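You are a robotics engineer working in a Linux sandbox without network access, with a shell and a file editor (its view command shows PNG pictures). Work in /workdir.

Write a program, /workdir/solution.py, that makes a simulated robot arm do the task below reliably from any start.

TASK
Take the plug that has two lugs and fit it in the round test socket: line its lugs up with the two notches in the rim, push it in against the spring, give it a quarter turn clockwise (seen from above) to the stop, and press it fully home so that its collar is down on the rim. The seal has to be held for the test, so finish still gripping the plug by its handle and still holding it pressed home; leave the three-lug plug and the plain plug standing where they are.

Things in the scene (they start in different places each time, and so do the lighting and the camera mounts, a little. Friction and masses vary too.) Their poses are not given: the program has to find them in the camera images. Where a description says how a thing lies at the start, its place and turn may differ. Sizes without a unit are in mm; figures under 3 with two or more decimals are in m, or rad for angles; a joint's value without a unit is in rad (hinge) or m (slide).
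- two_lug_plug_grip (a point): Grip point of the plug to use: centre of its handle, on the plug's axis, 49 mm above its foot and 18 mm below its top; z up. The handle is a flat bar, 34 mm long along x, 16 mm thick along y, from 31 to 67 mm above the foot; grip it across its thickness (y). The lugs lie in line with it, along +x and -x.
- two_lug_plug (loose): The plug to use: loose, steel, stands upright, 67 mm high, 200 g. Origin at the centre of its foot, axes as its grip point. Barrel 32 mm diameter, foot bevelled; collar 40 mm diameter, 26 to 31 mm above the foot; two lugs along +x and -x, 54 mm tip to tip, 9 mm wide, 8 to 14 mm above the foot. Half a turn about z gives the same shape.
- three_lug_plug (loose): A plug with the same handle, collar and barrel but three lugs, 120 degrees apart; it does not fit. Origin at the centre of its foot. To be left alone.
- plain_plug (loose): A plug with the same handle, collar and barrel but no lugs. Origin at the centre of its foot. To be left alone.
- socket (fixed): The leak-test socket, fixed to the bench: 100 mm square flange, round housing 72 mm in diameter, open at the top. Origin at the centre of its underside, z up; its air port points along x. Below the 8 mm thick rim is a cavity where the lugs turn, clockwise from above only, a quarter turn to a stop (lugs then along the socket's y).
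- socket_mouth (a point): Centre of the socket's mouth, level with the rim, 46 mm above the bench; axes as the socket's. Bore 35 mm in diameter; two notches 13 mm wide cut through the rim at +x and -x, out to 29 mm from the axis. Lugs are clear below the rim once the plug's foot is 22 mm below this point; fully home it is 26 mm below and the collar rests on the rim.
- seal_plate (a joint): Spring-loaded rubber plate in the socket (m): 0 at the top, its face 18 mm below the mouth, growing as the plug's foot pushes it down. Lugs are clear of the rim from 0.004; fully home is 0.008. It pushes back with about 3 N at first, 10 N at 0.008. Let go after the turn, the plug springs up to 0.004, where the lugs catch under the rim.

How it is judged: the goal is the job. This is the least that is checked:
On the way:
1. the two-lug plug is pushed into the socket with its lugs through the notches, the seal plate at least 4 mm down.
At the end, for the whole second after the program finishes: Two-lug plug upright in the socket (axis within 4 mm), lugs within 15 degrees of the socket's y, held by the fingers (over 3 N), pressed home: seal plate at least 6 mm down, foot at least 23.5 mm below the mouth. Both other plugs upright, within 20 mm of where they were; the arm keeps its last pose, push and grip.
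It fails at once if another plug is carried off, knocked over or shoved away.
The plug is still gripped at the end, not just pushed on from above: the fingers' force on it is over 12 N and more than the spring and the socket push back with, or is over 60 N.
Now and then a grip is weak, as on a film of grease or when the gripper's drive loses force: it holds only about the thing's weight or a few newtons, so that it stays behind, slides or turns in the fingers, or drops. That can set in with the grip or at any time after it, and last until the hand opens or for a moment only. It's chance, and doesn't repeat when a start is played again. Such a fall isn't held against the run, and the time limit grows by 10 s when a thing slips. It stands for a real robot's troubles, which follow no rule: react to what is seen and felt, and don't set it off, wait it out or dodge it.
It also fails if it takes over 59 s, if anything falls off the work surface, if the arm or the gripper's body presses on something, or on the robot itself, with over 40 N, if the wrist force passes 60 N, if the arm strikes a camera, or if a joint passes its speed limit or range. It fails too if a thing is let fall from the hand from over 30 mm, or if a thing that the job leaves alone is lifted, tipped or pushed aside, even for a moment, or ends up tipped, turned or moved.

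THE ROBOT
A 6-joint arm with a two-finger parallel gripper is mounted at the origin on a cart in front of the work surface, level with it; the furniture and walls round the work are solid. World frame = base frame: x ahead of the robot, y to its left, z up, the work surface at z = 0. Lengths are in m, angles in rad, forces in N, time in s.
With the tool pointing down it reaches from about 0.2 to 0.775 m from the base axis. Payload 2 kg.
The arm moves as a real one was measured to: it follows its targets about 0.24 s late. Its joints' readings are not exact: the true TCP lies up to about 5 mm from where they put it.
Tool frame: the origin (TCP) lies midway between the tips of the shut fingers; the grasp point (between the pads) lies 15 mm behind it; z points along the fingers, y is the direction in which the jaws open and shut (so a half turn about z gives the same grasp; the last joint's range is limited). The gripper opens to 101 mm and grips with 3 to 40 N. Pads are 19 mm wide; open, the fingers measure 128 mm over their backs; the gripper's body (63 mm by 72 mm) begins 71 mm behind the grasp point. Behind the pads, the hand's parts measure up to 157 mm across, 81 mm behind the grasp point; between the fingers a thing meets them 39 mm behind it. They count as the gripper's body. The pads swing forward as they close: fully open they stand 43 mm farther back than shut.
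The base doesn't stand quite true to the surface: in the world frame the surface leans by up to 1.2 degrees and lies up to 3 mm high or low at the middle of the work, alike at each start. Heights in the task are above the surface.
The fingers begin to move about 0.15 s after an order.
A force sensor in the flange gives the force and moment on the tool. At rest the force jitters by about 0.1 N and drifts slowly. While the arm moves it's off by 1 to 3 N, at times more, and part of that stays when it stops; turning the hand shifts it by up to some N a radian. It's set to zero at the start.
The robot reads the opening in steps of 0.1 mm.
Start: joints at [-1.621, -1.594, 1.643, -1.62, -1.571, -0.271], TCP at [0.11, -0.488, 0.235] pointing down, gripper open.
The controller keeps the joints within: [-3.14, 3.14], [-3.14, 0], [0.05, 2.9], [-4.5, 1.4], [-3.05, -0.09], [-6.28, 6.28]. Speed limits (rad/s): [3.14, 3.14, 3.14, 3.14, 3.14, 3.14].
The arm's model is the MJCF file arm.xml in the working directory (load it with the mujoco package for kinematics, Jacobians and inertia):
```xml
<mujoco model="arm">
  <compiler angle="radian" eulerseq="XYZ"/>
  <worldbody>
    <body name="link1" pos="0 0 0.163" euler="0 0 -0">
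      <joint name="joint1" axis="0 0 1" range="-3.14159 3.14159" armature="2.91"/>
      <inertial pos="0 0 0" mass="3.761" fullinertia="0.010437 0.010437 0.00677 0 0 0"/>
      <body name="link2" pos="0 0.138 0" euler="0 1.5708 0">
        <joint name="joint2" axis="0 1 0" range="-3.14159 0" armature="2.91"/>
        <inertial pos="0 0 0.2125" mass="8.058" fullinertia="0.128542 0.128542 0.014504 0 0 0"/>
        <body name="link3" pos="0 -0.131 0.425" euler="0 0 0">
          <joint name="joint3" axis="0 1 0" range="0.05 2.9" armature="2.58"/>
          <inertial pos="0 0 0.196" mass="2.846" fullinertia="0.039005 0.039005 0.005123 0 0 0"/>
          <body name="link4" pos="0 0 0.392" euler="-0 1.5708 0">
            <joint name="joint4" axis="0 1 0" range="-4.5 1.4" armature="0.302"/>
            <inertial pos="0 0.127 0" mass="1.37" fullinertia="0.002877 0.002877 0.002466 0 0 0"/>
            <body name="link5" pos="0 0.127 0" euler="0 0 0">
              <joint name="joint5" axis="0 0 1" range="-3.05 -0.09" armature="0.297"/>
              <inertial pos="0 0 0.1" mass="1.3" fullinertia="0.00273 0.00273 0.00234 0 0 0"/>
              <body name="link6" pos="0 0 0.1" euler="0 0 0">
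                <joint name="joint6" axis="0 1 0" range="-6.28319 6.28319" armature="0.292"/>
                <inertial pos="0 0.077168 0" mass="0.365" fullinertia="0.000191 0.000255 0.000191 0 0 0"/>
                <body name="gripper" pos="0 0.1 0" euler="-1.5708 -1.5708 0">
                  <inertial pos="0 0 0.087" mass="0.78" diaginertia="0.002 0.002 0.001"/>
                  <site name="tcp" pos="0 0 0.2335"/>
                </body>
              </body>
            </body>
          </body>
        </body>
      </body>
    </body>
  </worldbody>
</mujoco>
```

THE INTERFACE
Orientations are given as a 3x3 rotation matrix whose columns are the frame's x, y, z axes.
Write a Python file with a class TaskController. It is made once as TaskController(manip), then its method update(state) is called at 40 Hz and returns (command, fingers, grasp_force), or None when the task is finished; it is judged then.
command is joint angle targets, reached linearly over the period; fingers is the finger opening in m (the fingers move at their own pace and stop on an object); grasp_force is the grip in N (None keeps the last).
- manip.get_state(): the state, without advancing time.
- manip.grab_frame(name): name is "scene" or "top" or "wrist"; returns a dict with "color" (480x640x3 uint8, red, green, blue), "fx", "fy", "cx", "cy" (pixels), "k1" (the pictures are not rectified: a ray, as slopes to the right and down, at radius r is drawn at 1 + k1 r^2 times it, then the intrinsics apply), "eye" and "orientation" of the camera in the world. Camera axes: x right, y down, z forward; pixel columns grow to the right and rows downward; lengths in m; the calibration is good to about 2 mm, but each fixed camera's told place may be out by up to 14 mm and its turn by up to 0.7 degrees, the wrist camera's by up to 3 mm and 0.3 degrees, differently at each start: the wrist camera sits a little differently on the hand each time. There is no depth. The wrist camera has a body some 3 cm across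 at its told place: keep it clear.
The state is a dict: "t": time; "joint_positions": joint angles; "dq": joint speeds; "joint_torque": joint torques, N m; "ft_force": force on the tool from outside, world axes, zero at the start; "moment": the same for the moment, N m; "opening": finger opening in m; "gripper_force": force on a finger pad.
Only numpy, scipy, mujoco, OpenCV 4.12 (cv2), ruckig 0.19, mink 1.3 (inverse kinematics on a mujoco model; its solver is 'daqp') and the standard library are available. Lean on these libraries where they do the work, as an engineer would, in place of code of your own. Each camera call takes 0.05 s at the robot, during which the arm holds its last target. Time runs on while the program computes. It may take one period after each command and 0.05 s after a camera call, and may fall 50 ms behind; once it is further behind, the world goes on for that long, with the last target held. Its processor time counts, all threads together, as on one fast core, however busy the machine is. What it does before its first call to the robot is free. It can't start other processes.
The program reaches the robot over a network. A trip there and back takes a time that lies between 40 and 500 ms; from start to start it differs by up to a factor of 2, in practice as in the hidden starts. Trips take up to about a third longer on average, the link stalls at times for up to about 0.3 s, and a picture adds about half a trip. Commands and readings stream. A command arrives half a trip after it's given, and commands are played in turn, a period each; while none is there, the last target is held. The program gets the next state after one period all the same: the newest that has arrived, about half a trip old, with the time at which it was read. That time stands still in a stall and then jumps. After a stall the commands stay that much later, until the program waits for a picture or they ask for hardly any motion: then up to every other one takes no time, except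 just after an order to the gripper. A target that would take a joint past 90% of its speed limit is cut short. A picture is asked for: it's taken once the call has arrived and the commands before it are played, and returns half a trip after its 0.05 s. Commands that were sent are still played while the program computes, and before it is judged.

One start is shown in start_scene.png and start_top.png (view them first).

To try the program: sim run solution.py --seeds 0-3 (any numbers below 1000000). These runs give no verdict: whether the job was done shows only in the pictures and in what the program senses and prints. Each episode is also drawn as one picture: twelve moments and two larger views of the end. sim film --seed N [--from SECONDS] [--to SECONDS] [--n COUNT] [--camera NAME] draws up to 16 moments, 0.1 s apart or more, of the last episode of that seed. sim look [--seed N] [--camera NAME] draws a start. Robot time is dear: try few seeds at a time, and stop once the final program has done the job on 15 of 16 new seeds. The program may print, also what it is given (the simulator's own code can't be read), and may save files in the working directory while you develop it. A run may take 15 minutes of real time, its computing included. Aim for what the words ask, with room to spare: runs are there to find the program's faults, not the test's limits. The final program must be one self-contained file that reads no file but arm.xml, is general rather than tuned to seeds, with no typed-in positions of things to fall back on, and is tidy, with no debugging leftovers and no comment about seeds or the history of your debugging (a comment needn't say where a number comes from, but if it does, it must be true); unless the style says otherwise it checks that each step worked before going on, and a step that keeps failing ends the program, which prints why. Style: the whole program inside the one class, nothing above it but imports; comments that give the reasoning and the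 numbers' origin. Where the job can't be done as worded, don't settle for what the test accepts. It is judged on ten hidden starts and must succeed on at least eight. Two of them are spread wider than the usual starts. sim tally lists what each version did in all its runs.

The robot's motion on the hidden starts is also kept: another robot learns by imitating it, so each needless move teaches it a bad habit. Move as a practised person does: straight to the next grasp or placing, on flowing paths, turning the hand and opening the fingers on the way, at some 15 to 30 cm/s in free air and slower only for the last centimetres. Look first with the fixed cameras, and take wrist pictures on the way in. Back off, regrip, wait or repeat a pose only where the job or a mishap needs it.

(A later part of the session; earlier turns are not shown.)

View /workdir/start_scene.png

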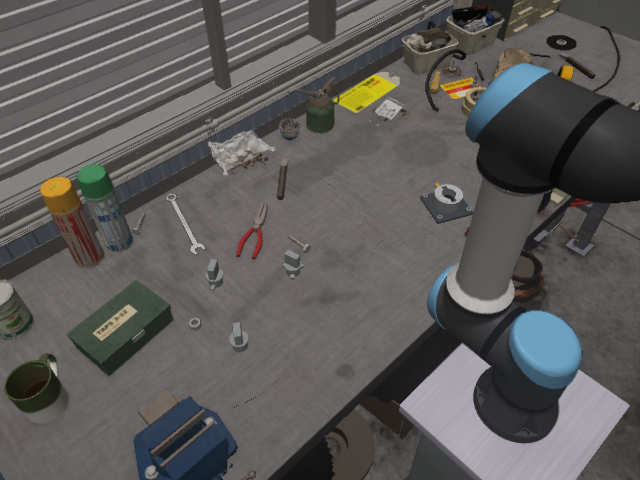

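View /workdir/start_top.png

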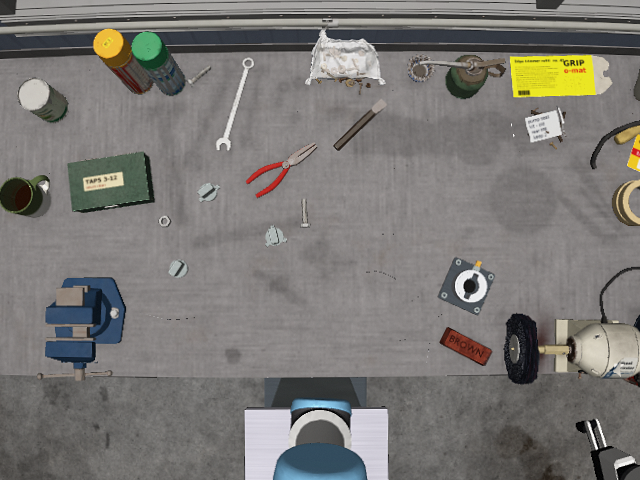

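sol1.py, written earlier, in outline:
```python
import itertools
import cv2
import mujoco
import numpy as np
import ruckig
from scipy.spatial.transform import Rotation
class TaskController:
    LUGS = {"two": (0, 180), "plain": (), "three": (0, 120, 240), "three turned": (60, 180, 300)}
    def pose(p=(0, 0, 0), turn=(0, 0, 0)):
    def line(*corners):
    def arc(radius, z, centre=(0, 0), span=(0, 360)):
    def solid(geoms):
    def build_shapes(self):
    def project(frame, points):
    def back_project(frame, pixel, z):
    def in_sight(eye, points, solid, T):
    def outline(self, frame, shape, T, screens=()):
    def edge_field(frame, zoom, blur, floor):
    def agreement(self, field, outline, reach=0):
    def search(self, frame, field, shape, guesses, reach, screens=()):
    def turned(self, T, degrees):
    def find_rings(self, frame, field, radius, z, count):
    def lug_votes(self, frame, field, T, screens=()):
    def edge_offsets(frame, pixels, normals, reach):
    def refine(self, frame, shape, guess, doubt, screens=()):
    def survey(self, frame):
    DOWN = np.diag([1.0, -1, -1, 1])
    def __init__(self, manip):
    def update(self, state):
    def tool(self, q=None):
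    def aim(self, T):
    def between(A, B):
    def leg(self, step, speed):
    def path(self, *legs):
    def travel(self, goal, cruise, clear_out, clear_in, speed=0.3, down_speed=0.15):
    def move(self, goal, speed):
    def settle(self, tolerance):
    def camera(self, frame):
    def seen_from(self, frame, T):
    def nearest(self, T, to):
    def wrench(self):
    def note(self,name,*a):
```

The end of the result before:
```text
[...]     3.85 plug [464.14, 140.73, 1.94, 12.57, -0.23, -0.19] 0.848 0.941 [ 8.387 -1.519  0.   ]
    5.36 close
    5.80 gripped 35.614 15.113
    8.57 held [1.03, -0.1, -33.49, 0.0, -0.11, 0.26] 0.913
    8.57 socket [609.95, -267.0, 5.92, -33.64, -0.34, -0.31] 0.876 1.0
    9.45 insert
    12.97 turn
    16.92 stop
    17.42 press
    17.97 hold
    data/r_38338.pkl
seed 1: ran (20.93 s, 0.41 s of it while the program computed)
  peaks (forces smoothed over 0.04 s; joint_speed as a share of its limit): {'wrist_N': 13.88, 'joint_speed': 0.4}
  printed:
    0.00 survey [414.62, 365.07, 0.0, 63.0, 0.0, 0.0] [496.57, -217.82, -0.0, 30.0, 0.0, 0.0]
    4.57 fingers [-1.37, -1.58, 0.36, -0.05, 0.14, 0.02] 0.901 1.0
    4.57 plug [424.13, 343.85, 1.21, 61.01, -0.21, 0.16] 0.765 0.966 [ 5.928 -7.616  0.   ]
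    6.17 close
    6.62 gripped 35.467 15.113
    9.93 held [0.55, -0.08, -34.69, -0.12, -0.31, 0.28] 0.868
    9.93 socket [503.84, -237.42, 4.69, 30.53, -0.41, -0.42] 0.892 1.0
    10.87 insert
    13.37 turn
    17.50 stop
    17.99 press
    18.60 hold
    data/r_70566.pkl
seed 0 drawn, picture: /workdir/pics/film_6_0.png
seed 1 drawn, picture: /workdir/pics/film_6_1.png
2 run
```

```bash
cd /workdir; cat > tr.py <<'E'
import sys,pickle,numpy as np,cv2
from sol1 import TaskController
c=TaskController(None)
fr,log,ref,zero=pickle.load(open('data/r_%s.pkl'%sys.argv[1],'rb'))
t0,t1,k=float(sys.argv[2]),float(sys.argv[3]),int(sys.argv[4])
inv=np.linalg.inv
def rel(T):
    P=inv(ref[0])@T@inv(ref[1]) if ref else T
    return '%6.2f %6.2f %6.2f %6.1f'%(P[0,3]*1e3,P[1,3]*1e3,46-P[2,3]*1e3,-np.degrees(np.arctan2(P[1,0],P[0,0])))
for st,T,f,ph in log[::k]:
    if t0<=st['t']<=t1:
        w=np.r_[st['ft_force'],st['moment']]-(0 if zero is None else zero)
        print('%.2f %-7s'%(st['t'],ph[:7]),rel(T),'|',rel(c.tool(st['joint_positions'])),'| %5.1f %5.1f %5.1f %5.2f %5.2f %5.2f'%tuple(w),'| %.1f %.1f'%(st['opening']*1e3,st['gripper_force']))
E
python tr.py 38338 5.3 6.8 3;python tr.py 38338 9 30 4; python tr.py 70566 16 30 3
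```

View /workdir/pics/film_6_0.png

```text
5.33 plug    -346.48 259.36  45.28  -46.2 | -346.41 259.35  38.77  -46.2 |  -4.1  -5.9   0.9 -0.20  0.12  0.06 | 34.0 0.0
5.41 close   -346.48 259.36  45.28  -46.2 | -346.41 259.38  41.52  -46.2 |  -4.1  -5.7   1.4 -0.21  0.11  0.06 | 34.0 0.0
5.48 close   -346.48 259.36  45.28  -46.2 | -346.49 259.33  43.23  -46.2 |  -4.0  -6.2   1.6 -0.21  0.11  0.06 | 34.0 0.0
5.56 close   -346.48 259.36  45.28  -46.2 | -346.49 259.34  44.15  -46.2 |  -3.9  -6.1   1.8 -0.21  0.12  0.07 | 34.0 0.0
5.62 close   -346.48 259.36  45.28  -46.2 | -346.49 259.35  44.62  -46.2 |  -4.1  -5.9   1.6 -0.21  0.11  0.07 | 33.5 0.0
5.71 close   -346.48 259.36  45.28  -46.2 | -346.48 259.35  44.94  -46.2 |  -3.8  -6.3   1.6 -0.22  0.11  0.06 | 23.7 0.0
5.78 close   -346.48 259.36  45.28  -46.2 | -346.44 259.34  45.07  -46.2 |  -7.7  -5.3  18.6  0.02  1.14  0.06 | 15.6 17.0
5.86 gripped -346.48 259.36  44.85  -46.2 | -346.25 259.49  44.90  -46.2 |  -5.1  -6.1   7.2 -0.30  0.51  0.06 | 15.1 35.6
5.93 gripped -346.46 259.35  41.90  -46.2 | -346.24 259.50  44.89  -46.2 |  -5.3  -6.1   7.6 -0.31  0.59  0.07 | 15.1 35.6
6.01 gripped -346.40 259.34  34.31  -46.2 | -346.24 259.50  44.90  -46.2 |  -5.6  -6.2   7.9 -0.32  0.63  0.06 | 15.1 35.7
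6.08 gripped -346.30 259.32  21.70  -46.2 | -346.26 259.48  44.86  -46.2 |  -4.3  -6.2   4.4 -0.28  0.23  0.06 | 15.1 35.4
6.14 gripped -346.17 259.29   5.32  -46.2 | -346.58 259.29  44.63  -46.2 |  -4.1  -6.0  -1.0 -0.21  0.14  0.06 | 15.1 34.7
6.23 gripped -346.03 259.25 -12.36  -46.2 | -346.74 259.15  41.80  -46.2 |  -4.3  -6.5  -1.6 -0.23  0.11  0.06 | 15.1 34.7
6.30 gripped -345.89 259.21 -28.81  -46.2 | -346.70 259.13  36.89  -46.2 |  -4.6  -6.3  -1.8 -0.20  0.12  0.07 | 15.1 34.7
6.38 gripped -345.00 258.60 -41.53  -46.1 | -346.48 259.21  26.79  -46.2 |  -4.1  -6.3  -1.6 -0.21  0.12  0.07 | 15.1 34.7
6.46 gripped -341.47 255.96 -49.23  -45.6 | -346.11 259.38  14.35  -46.2 |  -4.2  -6.1  -1.8 -0.21  0.12  0.07 | 15.1 34.7
6.53 gripped -334.03 250.35 -52.22  -44.6 | -345.74 259.54   1.65  -46.2 |  -4.5  -6.9  -1.5 -0.22  0.11  0.06 | 15.1 34.7
6.61 gripped -322.56 241.70 -52.57  -43.1 | -345.16 259.54 -14.47  -46.2 |  -4.4  -5.8  -0.9 -0.17  0.12  0.08 | 15.1 34.7
6.68 gripped -307.28 230.17 -52.43  -41.1 | -343.94 258.76 -27.25  -46.0 |  -3.2  -5.5  -0.0 -0.11  0.15  0.07 | 15.1 34.7
6.76 gripped -289.76 216.94 -52.27  -38.7 | -341.02 256.51 -37.05  -45.6 |  -4.8  -5.2   0.0 -0.05  0.19  0.07 | 15.1 34.7
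9.09 socket    0.18  -0.04 -27.52   -0.0 |   0.91  -2.43 -48.53    0.3 |  -0.6  -0.1  -0.1 -0.03  0.01  0.00 | 15.1 34.7
9.18 socket    0.11  -0.03 -17.52   -0.0 |   0.75  -1.57 -45.84    0.2 |  -0.1  -0.1   0.3  0.01 -0.02 -0.00 | 15.1 34.7
9.29 socket    0.03  -0.01  -8.35   -0.0 |   0.49  -0.75 -39.43    0.1 |   0.5  -0.2  -0.4 -0.00 -0.02 -0.01 | 15.1 34.7
9.38 socket    0.00  -0.00  -4.27   -0.0 |   0.34  -0.39 -32.08    0.0 |   0.1  -0.0  -0.3  0.01 -0.00 -0.00 | 15.1 34.7
9.45 insert   -0.00   0.00  -3.98   -0.0 |   0.25  -0.24 -26.13    0.0 |   0.0   0.0   0.0  0.00  0.00  0.00 | 15.1 34.7
9.59 insert   -0.00   0.00  -2.88   -0.0 |  -0.02  -0.08 -14.15    0.0 |   0.4  -0.2  -0.3  0.00 -0.00 -0.01 | 15.1 34.7
9.69 insert   -0.00  -0.00  -1.38   -0.0 |  -0.16  -0.03  -8.85    0.0 |   0.2  -0.4  -0.7 -0.02 -0.00  0.00 | 15.1 34.7
9.78 insert   -0.00   0.00   0.12   -0.0 |  -0.15  -0.01  -6.11    0.0 |  -0.1  -0.4  -0.6 -0.01 -0.01 -0.00 | 15.1 34.7
9.89 insert   -0.00   0.00   1.62   -0.0 |  -0.16  -0.00  -3.87    0.0 |  -0.4  -0.4  -0.2 -0.00 -0.00  0.01 | 15.1 34.7
9.99 insert    0.00   0.00   3.12   -0.0 |  -0.16  -0.01  -2.15    0.0 |  -0.3  -0.1  -0.3 -0.02 -0.00  0.00 | 15.1 34.7
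10.09 insert   -0.00   0.00   4.62   -0.0 |  -0.17   0.00  -0.60    0.0 |  -0.0   0.1  -0.1  0.01 -0.00 -0.00 | 15.1 34.7
10.19 insert   -0.00   0.00   6.12   -0.0 |  -0.17   0.01   0.90   -0.0 |   0.2   0.4  -0.1  0.00 -0.00 -0.00 | 15.1 34.7
10.29 insert   -0.00   0.00   7.62   -0.0 |  -0.16   0.00   2.39    0.0 |   0.2  -0.4  -0.3  0.00 -0.01 -0.00 | 15.1 34.7
10.39 insert   -0.00  -0.00   9.12   -0.0 |  -0.17   0.01   3.90    0.0 |   0.0   0.1  -0.6  0.00 -0.01 -0.00 | 15.1 34.7
10.47 insert   -0.00  -0.00  10.62   -0.0 |  -0.17   0.01   5.14    0.0 |   0.3   0.1  -0.3  0.01 -0.01 -0.00 | 15.1 34.7
10.58 insert   -0.00   0.00  12.12   -0.0 |  -0.17  -0.00   6.77    0.0 |  -0.0   0.0  -0.2  0.01 -0.01  0.00 | 15.1 34.7
10.69 insert   -0.00   0.00  13.62   -0.0 |  -0.17   0.01   8.39    0.0 |   0.4  -0.0   0.0  0.01 -0.01  0.00 | 15.1 34.7
10.79 insert   -0.00   0.00  15.12   -0.0 |  -0.17   0.01   9.89    0.0 |  -0.5  -0.3  -0.1  0.01 -0.00  0.00 | 15.1 34.7
10.89 insert    0.00  -0.00  16.62   -0.0 |  -0.17   0.01  11.39   -0.0 |   0.0  -0.1   0.1  0.00 -0.01 -0.00 | 15.1 34.7
10.98 insert   -0.00   0.00  18.12   -0.0 |  -0.17   0.00  12.77    0.0 |   0.3  -0.0  -0.6  0.00  0.00 -0.01 | 15.1 34.7
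11.07 insert   -0.00   0.00  19.62   -0.0 |  -0.17  -0.00  14.13    0.0 |  -0.2   0.0  -0.8 -0.01  0.00  0.01 | 15.1 34.7
11.18 insert   -0.00   0.00  21.12   -0.0 |  -0.18  -0.00  15.76    0.0 |  -0.3  -0.0  -0.9 -0.00  0.01 -0.01 | 15.1 34.7
11.29 insert   -0.00   0.00  22.62   -0.0 |  -0.03  -0.00  17.16    0.0 |  -1.4   0.2   3.0  0.19  0.33  0.00 | 15.1 35.1
11.38 insert   -0.00   0.00  23.93   -0.0 |  -0.01  -0.00  18.29   -0.0 |  -1.5   0.3   4.0  0.24  0.40  0.00 | 15.1 35.2
11.49 insert   -0.00   0.00  24.00   -0.0 |   0.05  -0.00  19.90   -0.0 |  -1.7   0.9   5.1  0.32  0.53  0.00 | 15.1 35.4
11.58 insert   -0.00   0.00  24.00   -0.0 |   0.08  -0.00  21.18   -0.0 |  -1.7   1.1   6.4  0.38  0.61  0.00 | 15.1 35.5
11.68 insert   -0.00   0.00  24.00   -0.0 |   0.10   0.00  22.30   -0.0 |  -1.8   1.1   7.8  0.43  0.69  0.00 | 15.1 35.6
11.79 insert   -0.00   0.00  24.00   -0.0 |   0.13  -0.00  22.95   -0.0 |  -1.8   1.2   7.7  0.47  0.75 -0.01 | 15.1 35.7
11.88 insert   -0.00   0.00  24.00   -0.0 |   0.14   0.00  23.19   -0.0 |  -2.1   1.1   8.1  0.49  0.79 -0.01 | 15.1 35.7
11.99 insert   -0.00   0.00  24.00   -0.0 |   0.14   0.00  23.36   -0.0 |  -1.8   1.4   8.3  0.50  0.82 -0.00 | 15.1 35.8
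12.09 insert   -0.00   0.00  24.00   -0.0 |   0.15   0.00  23.41   -0.0 |  -1.8   1.4   8.4  0.50  0.82 -0.01 | 15.1 35.8
12.19 insert   -0.00   0.00  24.00   -0.0 |   0.15  -0.00  23.44   -0.0 |  -2.0   1.3   8.3  0.51  0.83 -0.01 | 15.1 35.8
12.29 insert   -0.00   0.00  24.00   -0.0 |   0.14   0.00  23.45   -0.0 |  -2.1   1.3   8.3  0.52  0.83 -0.01 | 15.1 35.8
12.39 insert   -0.00   0.00  24.00   -0.0 |   0.15   0.00  23.45   -0.0 |  -1.9   1.4   8.4  0.51  0.82 -0.01 | 15.1 35.8
12.48 insert   -0.00   0.00  24.00   -0.0 |   0.14  -0.00  23.46   -0.0 |  -1.9   1.4   8.4  0.51  0.84 -0.01 | 15.1 35.8
12.58 insert   -0.00   0.00  24.00   -0.0 |   0.14   0.00  23.46   -0.0 |  -1.9   1.4   8.3  0.51  0.83 -0.01 | 15.1 35.8
12.69 insert   -0.00   0.00  24.00   -0.0 |   0.14   0.00  23.46   -0.0 |  -2.0   1.4   8.3  0.52  0.83 -0.01 | 15.1 35.8
12.79 insert   -0.00   0.00  24.00   -0.0 |   0.14  -0.00  23.46   -0.0 |  -1.9   1.5   8.3  0.51  0.83 -0.01 | 15.1 35.8
12.89 insert   -0.00   0.00  24.00   -0.0 |   0.15  -0.00  23.46   -0.0 |  -2.0   1.3   8.4  0.51  0.83 -0.01 | 15.1 35.8
12.99 turn      0.00  -0.00  24.00    0.0 |   0.15  -0.00  23.46   -0.0 |  -1.9   1.3   8.5  0.51  0.83 -0.02 | 15.1 35.8
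13.09 turn      0.01  -0.01  24.00    1.0 |   0.15   0.00  23.45   -0.0 |  -2.1   1.5   8.3  0.51  0.83 -0.01 | 15.1 35.8
13.18 turn      0.05  -0.03  24.00    4.2 |   0.15  -0.01  23.45    0.0 |  -2.0   1.5   8.3  0.51  0.83 -0.00 | 15.1 35.8
13.29 turn      0.11  -0.07  24.00    9.9 |   0.15  -0.00  23.46    0.2 |  -2.1   1.2   8.2  0.50  0.84  0.03 | 15.1 35.9
13.38 turn      0.16  -0.11  24.00   16.9 |   0.19   0.00  23.44    1.0 |  -1.8   1.2   8.2  0.43  0.72  0.04 | 15.1 35.9
13.49 turn      0.20  -0.15  24.00   24.1 |   0.33  -0.06  23.39    3.6 |  -1.7   1.2   8.3  0.25  0.52  0.03 | 15.1 35.9
13.58 turn      0.22  -0.19  24.00   31.2 |   0.46  -0.12  23.34    7.5 |   0.1   0.5   8.3  0.09  0.37  0.03 | 15.1 35.9
13.69 turn      0.23  -0.21  24.00   38.4 |   0.57  -0.20  23.31   13.5 |   1.2   1.2   8.5 -0.01  0.29  0.02 | 15.1 35.9
13.78 turn      0.22  -0.22  24.00   45.6 |   0.64  -0.27  23.30   19.4 |   1.7   1.0   8.9 -0.03  0.28  0.01 | 15.1 35.9
13.89 turn      0.20  -0.22  24.00   52.7 |   0.67  -0.32  23.30   26.8 |   2.7   1.2   8.1 -0.02  0.25  0.02 | 15.1 35.9
13.98 turn      0.17  -0.20  24.00   59.9 |   0.68  -0.34  23.30   33.2 |   3.4   1.2   9.4 -0.02  0.22  0.00 | 15.1 35.9
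14.07 turn      0.13  -0.16  24.00   67.0 |   0.68  -0.37  23.30   39.7 |   5.1   1.4   8.9 -0.02  0.20  0.01 | 15.1 35.9
14.19 turn      0.08  -0.11  24.00   74.1 |   0.65  -0.37  23.31   48.1 |   6.0   0.7   8.3 -0.01  0.16  0.00 | 15.1 35.9
14.29 turn      0.04  -0.06  24.00   80.1 |   0.63  -0.35  23.31   55.2 |   7.3   1.0   8.4  0.01  0.12 -0.01 | 15.1 35.9
14.38 turn      0.01  -0.02  24.00   83.7 |   0.59  -0.31  23.31   61.8 |   8.2  -0.6   8.5 -0.00  0.07  0.01 | 15.1 35.9
14.49 turn      0.00  -0.00  24.00   84.9 |   0.54  -0.26  23.31   69.3 |   9.2  -0.1   8.5  0.01  0.04  0.01 | 15.1 35.9
14.58 turn     -0.00  -0.00  24.00   85.0 |   0.51  -0.21  23.31   74.9 |  10.2  -0.8   7.6  0.00  0.01  0.01 | 15.1 35.9
14.68 turn     -0.00  -0.00  24.00   85.3 |   0.49  -0.16  23.30   79.5 |  10.2  -1.1   8.1  0.00 -0.04  0.01 | 15.1 35.9
14.79 turn     -0.00  -0.00  24.00   85.8 |   0.46  -0.12  23.31   82.5 |  10.8  -1.8   8.4 -0.01 -0.06  0.01 | 15.1 35.9
14.88 turn     -0.00  -0.00  24.00   86.2 |   0.45  -0.11  23.30   83.8 |  10.8  -2.3   8.1 -0.02 -0.07  0.01 | 15.1 35.9
14.98 turn     -0.00  -0.00  24.00   86.6 |   0.44  -0.09  23.32   84.7 |  10.7  -1.9   8.1 -0.01 -0.07  0.02 | 15.1 35.9
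15.09 turn     -0.00  -0.00  24.00   87.0 |   0.44  -0.08  23.31   85.3 |  10.7  -1.9   8.6 -0.01 -0.06  0.00 | 15.1 35.9
15.18 turn     -0.00  -0.01  24.00   87.5 |   0.44  -0.08  23.31   85.8 |  10.7  -2.1   8.6 -0.02 -0.07  0.02 | 15.1 35.8
15.28 turn     -0.00  -0.01  24.00   87.9 |   0.43  -0.08  23.31   86.3 |  11.1  -2.2   8.4 -0.00 -0.07  0.02 | 15.1 35.9
15.39 turn     -0.00  -0.01  24.00   88.3 |   0.43  -0.08  23.31   86.7 |  11.0  -2.5   8.3  0.00 -0.08  0.02 | 15.1 35.8
15.49 turn     -0.00  -0.01  24.00   88.8 |   0.43  -0.07  23.32   87.2 |  10.8  -2.4   8.3  0.02 -0.08  0.02 | 15.1 35.8
15.58 turn     -0.00  -0.01  24.00   89.2 |   0.43  -0.07  23.32   87.6 |  11.3  -2.7   8.2  0.01 -0.09  0.02 | 15.1 35.8
15.69 turn     -0.00  -0.01  24.00   89.6 |   0.43  -0.06  23.32   88.0 |  11.6  -2.4   8.0  0.01 -0.11  0.03 | 15.1 35.8
15.78 turn     -0.00  -0.01  24.00   90.0 |   0.43  -0.07  23.31   88.4 |  11.8  -2.1   8.1  0.03 -0.10  0.02 | 15.1 35.8
15.88 turn     -0.00  -0.01  24.00   90.5 |   0.43  -0.06  23.31   88.9 |  11.5  -2.2   8.1  0.04 -0.09  0.02 | 15.1 35.8
15.98 turn     -0.00  -0.01  24.00   90.9 |   0.43  -0.06  23.31   89.3 |  11.5  -1.9   8.1  0.05 -0.10  0.02 | 15.1 35.8
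16.08 turn     -0.00  -0.01  24.00   91.3 |   0.42  -0.05  23.31   89.7 |  11.6  -2.3   8.1  0.05 -0.11  0.03 | 15.1 35.8
16.19 turn     -0.00  -0.01  24.00   91.8 |   0.43  -0.06  23.31   90.2 |  11.8  -2.3   8.1  0.05 -0.11  0.02 | 15.1 35.9
16.29 turn     -0.00  -0.01  24.00   92.2 |   0.42  -0.05  23.31   90.6 |  11.4  -2.5   8.4  0.05 -0.11  0.02 | 15.1 35.9
16.39 turn     -0.00  -0.01  24.00   92.6 |   0.43  -0.04  23.31   91.1 |  11.1  -2.7   8.5  0.05 -0.10  0.02 | 15.1 35.9
16.49 turn     -0.00  -0.01  24.00   93.1 |   0.42  -0.05  23.32   91.5 |  11.7  -2.5   8.2  0.06 -0.13  0.02 | 15.1 35.9
16.58 turn     -0.00  -0.01  24.00   93.5 |   0.43  -0.05  23.31   91.9 |  11.7  -2.5   8.2  0.05 -0.12  0.02 | 15.1 35.9
16.69 turn     -0.00  -0.01  24.00   93.9 |   0.40  -0.04  23.32   92.2 |  11.0  -2.1   8.3  0.12 -0.02  0.07 | 15.1 35.9
16.79 turn     -0.00  -0.01  24.00   94.3 |   0.33  -0.02  23.34   92.6 |  10.8  -2.2   8.3  0.22  0.15  0.15 | 15.1 36.0
16.88 turn     -0.00  -0.01  24.00   94.8 |   0.32  -0.03  23.33   92.9 |  11.1  -2.4   9.0  0.20  0.20  0.32 | 15.1 36.1
16.99 stop     -0.00  -0.01  24.00   94.9 |   0.30  -0.03  23.32   93.4 |  10.7  -2.8   9.0  0.18  0.28  0.54 | 15.1 36.4
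17.09 stop     -0.00  -0.01  24.00   94.9 |   0.29  -0.03  23.32   93.8 |  10.6  -2.6   9.6  0.17  0.34  0.71 | 15.1 37.1
17.18 stop     -0.00  -0.01  24.00   94.9 |   0.28  -0.03  23.32   94.2 |  10.3  -2.6   9.3  0.15  0.38  0.88 | 15.1 38.3
17.29 stop     -0.00  -0.01  24.00   94.9 |   0.27  -0.03  23.32   94.5 |  10.3  -3.0   9.3  0.14  0.41  0.98 | 15.1 39.6
17.39 stop     -0.00  -0.01  24.00   94.9 |   0.26  -0.03  23.32   94.7 |  10.5  -3.2   9.4  0.14  0.43  1.04 | 15.1 40.4
17.48 press    -0.00  -0.01  24.16   94.9 |   0.27  -0.03  23.31   94.7 |  10.2  -3.1   9.0  0.11  0.44  1.06 | 15.1 40.7
17.59 press    -0.00  -0.01  24.36   94.9 |   0.28  -0.03  23.30   94.8 |  10.2  -3.0   9.2  0.11  0.45  1.08 | 15.1 41.0
17.69 press     0.00  -0.01  24.56   94.9 |   0.28  -0.03  23.32   94.8 |   9.9  -3.1   9.6  0.17  0.53  1.08 | 15.1 41.1
17.79 press     0.00  -0.01  24.76   94.9 |   0.29  -0.03  23.35   94.8 |   9.2  -2.7  11.1  0.28  0.72  1.08 | 15.1 41.3
17.89 press     0.00  -0.01  24.96   94.9 |   0.32  -0.03  23.38   94.8 |   8.6  -2.1  12.8  0.41  0.94  1.07 | 15.1 41.5
17.99 hold      0.00  -0.01  25.11   94.9 |   0.35  -0.04  23.43   94.8 |   8.0  -1.8  14.6  0.52  1.18  1.08 | 15.1 41.7
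18.09 hold      0.00  -0.01  25.11   94.9 |   0.37  -0.04  23.52   94.8 |   7.5  -1.9  15.4  0.58  1.31  1.07 | 15.1 41.8
18.18 hold      0.00  -0.01  25.11   94.9 |   0.37  -0.04  23.67   94.8 |   7.9  -1.7  14.9  0.61  1.27  1.07 | 15.1 41.8
18.29 hold      0.00  -0.01  25.11   94.9 |   0.37  -0.03  23.80   94.8 |   7.9  -1.5  15.5  0.64  1.28  1.07 | 15.1 41.8
18.38 hold      0.00  -0.01  25.11   94.9 |   0.37  -0.03  23.85   94.8 |   7.7  -1.4  15.5  0.65  1.28  1.07 | 15.1 41.8
18.49 hold      0.00  -0.01  25.11   94.9 |   0.37  -0.04  23.89   94.8 |   7.7  -1.7  15.7  0.61  1.33  1.07 | 15.1 41.8
18.59 hold      0.00  -0.01  25.11   94.9 |   0.38  -0.04  23.90   94.8 |   7.6  -1.7  16.0  0.63  1.35  1.07 | 15.1 41.8
18.69 hold      0.00  -0.01  25.11   94.9 |   0.38  -0.04  23.90   94.8 |   7.5  -1.7  15.8  0.64  1.36  1.08 | 15.1 41.8
16.00 turn      0.00  -0.01  24.00   89.3 |  -0.04  -0.49  23.52   87.4 |   0.7  -9.7   7.2 -0.31  0.40 -0.12 | 15.1 35.9
16.10 turn      0.00  -0.01  24.00   89.6 |  -0.04  -0.49  23.51   87.8 |   0.7  -9.8   7.4 -0.32  0.40 -0.11 | 15.1 35.9
16.18 turn      0.00  -0.01  24.00   89.9 |  -0.03  -0.49  23.52   88.1 |   0.5  -9.6   7.4 -0.31  0.41 -0.12 | 15.1 35.9
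16.25 turn      0.00  -0.01  24.00   90.3 |  -0.04  -0.49  23.52   88.5 |   0.6  -9.6   7.2 -0.31  0.39 -0.11 | 15.1 35.9
16.32 turn      0.00  -0.01  24.00   90.6 |  -0.05  -0.48  23.52   88.8 |   0.9  -9.4   7.4 -0.31  0.40 -0.11 | 15.1 35.9
16.40 turn      0.00  -0.01  24.00   90.9 |  -0.04  -0.48  23.52   89.1 |   0.8  -9.8   7.3 -0.31  0.42 -0.12 | 15.1 35.9
16.47 turn      0.00  -0.01  24.00   91.2 |  -0.04  -0.48  23.52   89.4 |   0.7  -9.6   7.3 -0.30  0.41 -0.11 | 15.1 35.9
16.54 turn      0.00  -0.01  24.00   91.6 |  -0.04  -0.48  23.52   89.7 |   0.5  -9.6   7.5 -0.31  0.41 -0.11 | 15.1 35.9
16.62 turn      0.00  -0.01  24.00   91.9 |  -0.05  -0.48  23.52   90.1 |   0.7  -9.5   7.5 -0.30  0.41 -0.11 | 15.1 35.9
16.70 turn      0.00  -0.01  24.00   92.2 |  -0.04  -0.48  23.52   90.4 |   0.3  -9.6   7.5 -0.30  0.42 -0.11 | 15.1 35.9
16.75 turn      0.00  -0.01  24.00   92.5 |  -0.04  -0.48  23.52   90.6 |   0.3  -9.5   7.8 -0.29  0.42 -0.12 | 15.1 35.9
16.84 turn      0.00  -0.01  24.00   92.8 |  -0.04  -0.47  23.53   91.0 |   0.6  -9.7   7.2 -0.30  0.41 -0.12 | 15.1 35.9
16.92 turn      0.00  -0.01  24.00   93.2 |  -0.05  -0.48  23.52   91.3 |   0.7  -9.8   7.4 -0.29  0.43 -0.11 | 15.1 35.9
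16.99 turn      0.00  -0.01  24.00   93.5 |  -0.03  -0.48  23.53   91.6 |   0.6  -9.8   7.4 -0.29  0.35 -0.08 | 15.1 35.9
17.06 turn      0.00  -0.01  24.00   93.8 |   0.01  -0.49  23.51   91.9 |   1.2  -9.8   7.3 -0.26  0.19 -0.01 | 15.1 35.9
17.13 turn      0.00  -0.01  24.00   94.1 |   0.10  -0.50  23.51   92.2 |   1.6  -9.3   7.1 -0.18 -0.02  0.00 | 15.1 35.9
17.23 turn      0.00  -0.01  24.00   94.5 |   0.21  -0.51  23.48   92.6 |   2.4  -8.8   6.6 -0.10 -0.27  0.02 | 15.1 35.9
17.29 turn      0.00  -0.01  24.00   94.8 |   0.28  -0.51  23.47   92.9 |   3.1  -9.2   6.8 -0.04 -0.43  0.03 | 15.1 35.9
17.37 turn      0.00  -0.01  24.00   95.1 |   0.33  -0.51  23.45   93.2 |   3.6  -9.3   6.2 -0.06 -0.49  0.14 | 15.1 36.0
17.44 turn      0.00  -0.01  24.00   95.4 |   0.34  -0.53  23.45   93.5 |   3.3  -9.3   6.6 -0.12 -0.49  0.27 | 15.1 36.3
17.52 stop      0.00  -0.01  24.00   95.6 |   0.33  -0.54  23.45   93.9 |   3.4  -9.5   6.5 -0.16 -0.47  0.40 | 15.1 36.8
17.59 stop      0.00  -0.01  24.00   95.6 |   0.33  -0.55  23.44   94.2 |   3.3  -9.3   6.6 -0.22 -0.45  0.53 | 15.1 37.7
17.68 stop      0.00  -0.01  24.00   95.6 |   0.32  -0.56  23.44   94.5 |   2.8  -9.6   6.6 -0.25 -0.43  0.65 | 15.1 38.9
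17.74 stop      0.00  -0.01  24.00   95.6 |   0.32  -0.55  23.43   94.8 |   2.9  -9.1   6.5 -0.27 -0.40  0.76 | 15.1 40.1
17.82 stop      0.00  -0.01  24.00   95.6 |   0.31  -0.57  23.42   95.1 |   2.8  -9.3   6.7 -0.30 -0.38  0.87 | 15.1 41.6
17.87 stop      0.00  -0.01  24.00   95.6 |   0.31  -0.56  23.43   95.2 |   3.1  -9.4   6.9 -0.31 -0.38  0.90 | 15.1 42.3
17.97 stop      0.00  -0.01  24.00   95.6 |   0.31  -0.56  23.43   95.4 |   2.8  -9.4   6.9 -0.33 -0.36  0.97 | 15.1 43.2
18.04 press     0.00  -0.01  24.11   95.6 |   0.31  -0.56  23.42   95.5 |   2.5  -9.5   6.8 -0.33 -0.35  0.99 | 15.1 43.6
18.12 press     0.00  -0.01  24.26   95.6 |   0.31  -0.56  23.42   95.5 |   2.7  -9.7   6.9 -0.34 -0.35  1.01 | 15.1 43.9
18.20 press     0.00  -0.01  24.41   95.6 |   0.31  -0.57  23.42   95.5 |   2.6  -9.7   7.1 -0.33 -0.34  1.01 | 15.1 44.0
18.26 press     0.00  -0.01  24.56   95.6 |   0.31  -0.57  23.43   95.6 |   2.6  -9.6   7.4 -0.29 -0.29  1.02 | 15.1 44.1
18.35 press     0.00  -0.01  24.71   95.6 |   0.32  -0.59  23.45   95.6 |   2.0  -9.3   9.0 -0.18 -0.10  1.03 | 15.1 44.2
18.42 press     0.00  -0.01  24.86   95.6 |   0.32  -0.60  23.48   95.6 |   1.2  -9.0  10.2 -0.08  0.05  1.03 | 15.1 44.4
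18.49 press     0.01  -0.01  25.01   95.6 |   0.33  -0.63  23.51   95.6 |   0.7  -8.6  11.8  0.03  0.25  1.02 | 15.1 44.7
18.57 press     0.01  -0.01  25.16   95.6 |   0.33  -0.66  23.55   95.6 |  -0.0  -8.1  13.8  0.17  0.47  1.01 | 15.1 44.9
18.64 hold      0.01  -0.01  25.21   95.6 |   0.33  -0.70  23.61   95.6 |   0.1  -8.5  14.1  0.12  0.53  1.01 | 15.1 44.9
18.73 hold      0.01  -0.01  25.21   95.6 |   0.32  -0.75  23.72   95.6 |  -0.1  -8.6  14.5  0.15  0.57  1.01 | 15.1 44.9
18.80 hold      0.01  -0.01  25.21   95.6 |   0.32  -0.78  23.85   95.6 |   0.1  -8.7  14.7  0.12  0.57  1.00 | 15.1 45.0
18.85 hold      0.01  -0.01  25.21   95.6 |   0.32  -0.78  23.93   95.6 |   0.2  -8.5  15.3  0.14  0.59  1.01 | 15.1 45.0
18.93 hold      0.01  -0.01  25.21   95.6 |   0.32  -0.78  24.02   95.6 |   0.1  -8.7  15.2  0.14  0.60  1.01 | 15.1 45.0
19.02 hold      0.01  -0.01  25.21   95.6 |   0.32  -0.79  24.08   95.6 |  -0.1  -8.9  15.1  0.14  0.58  1.01 | 15.1 45.0
19.09 hold      0.01  -0.01  25.21   95.6 |   0.33  -0.80  24.10   95.6 |   0.0  -8.9  14.5  0.14  0.61  1.01 | 15.1 45.0
19.18 hold      0.01  -0.01  25.21   95.6 |   0.32  -0.80  24.12   95.6 |  -0.1  -8.7  15.3  0.16  0.63  1.02 | 15.1 45.0
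19.24 hold      0.01  -0.01  25.21   95.6 |   0.32  -0.80  24.13   95.6 |  -0.1  -8.5  15.3  0.17  0.65  1.01 | 15.1 45.0
19.32 hold      0.01  -0.01  25.21   95.6 |   0.32  -0.79  24.13   95.6 |   0.0  -8.7  15.4  0.17  0.64  1.01 | 15.1 45.0
```

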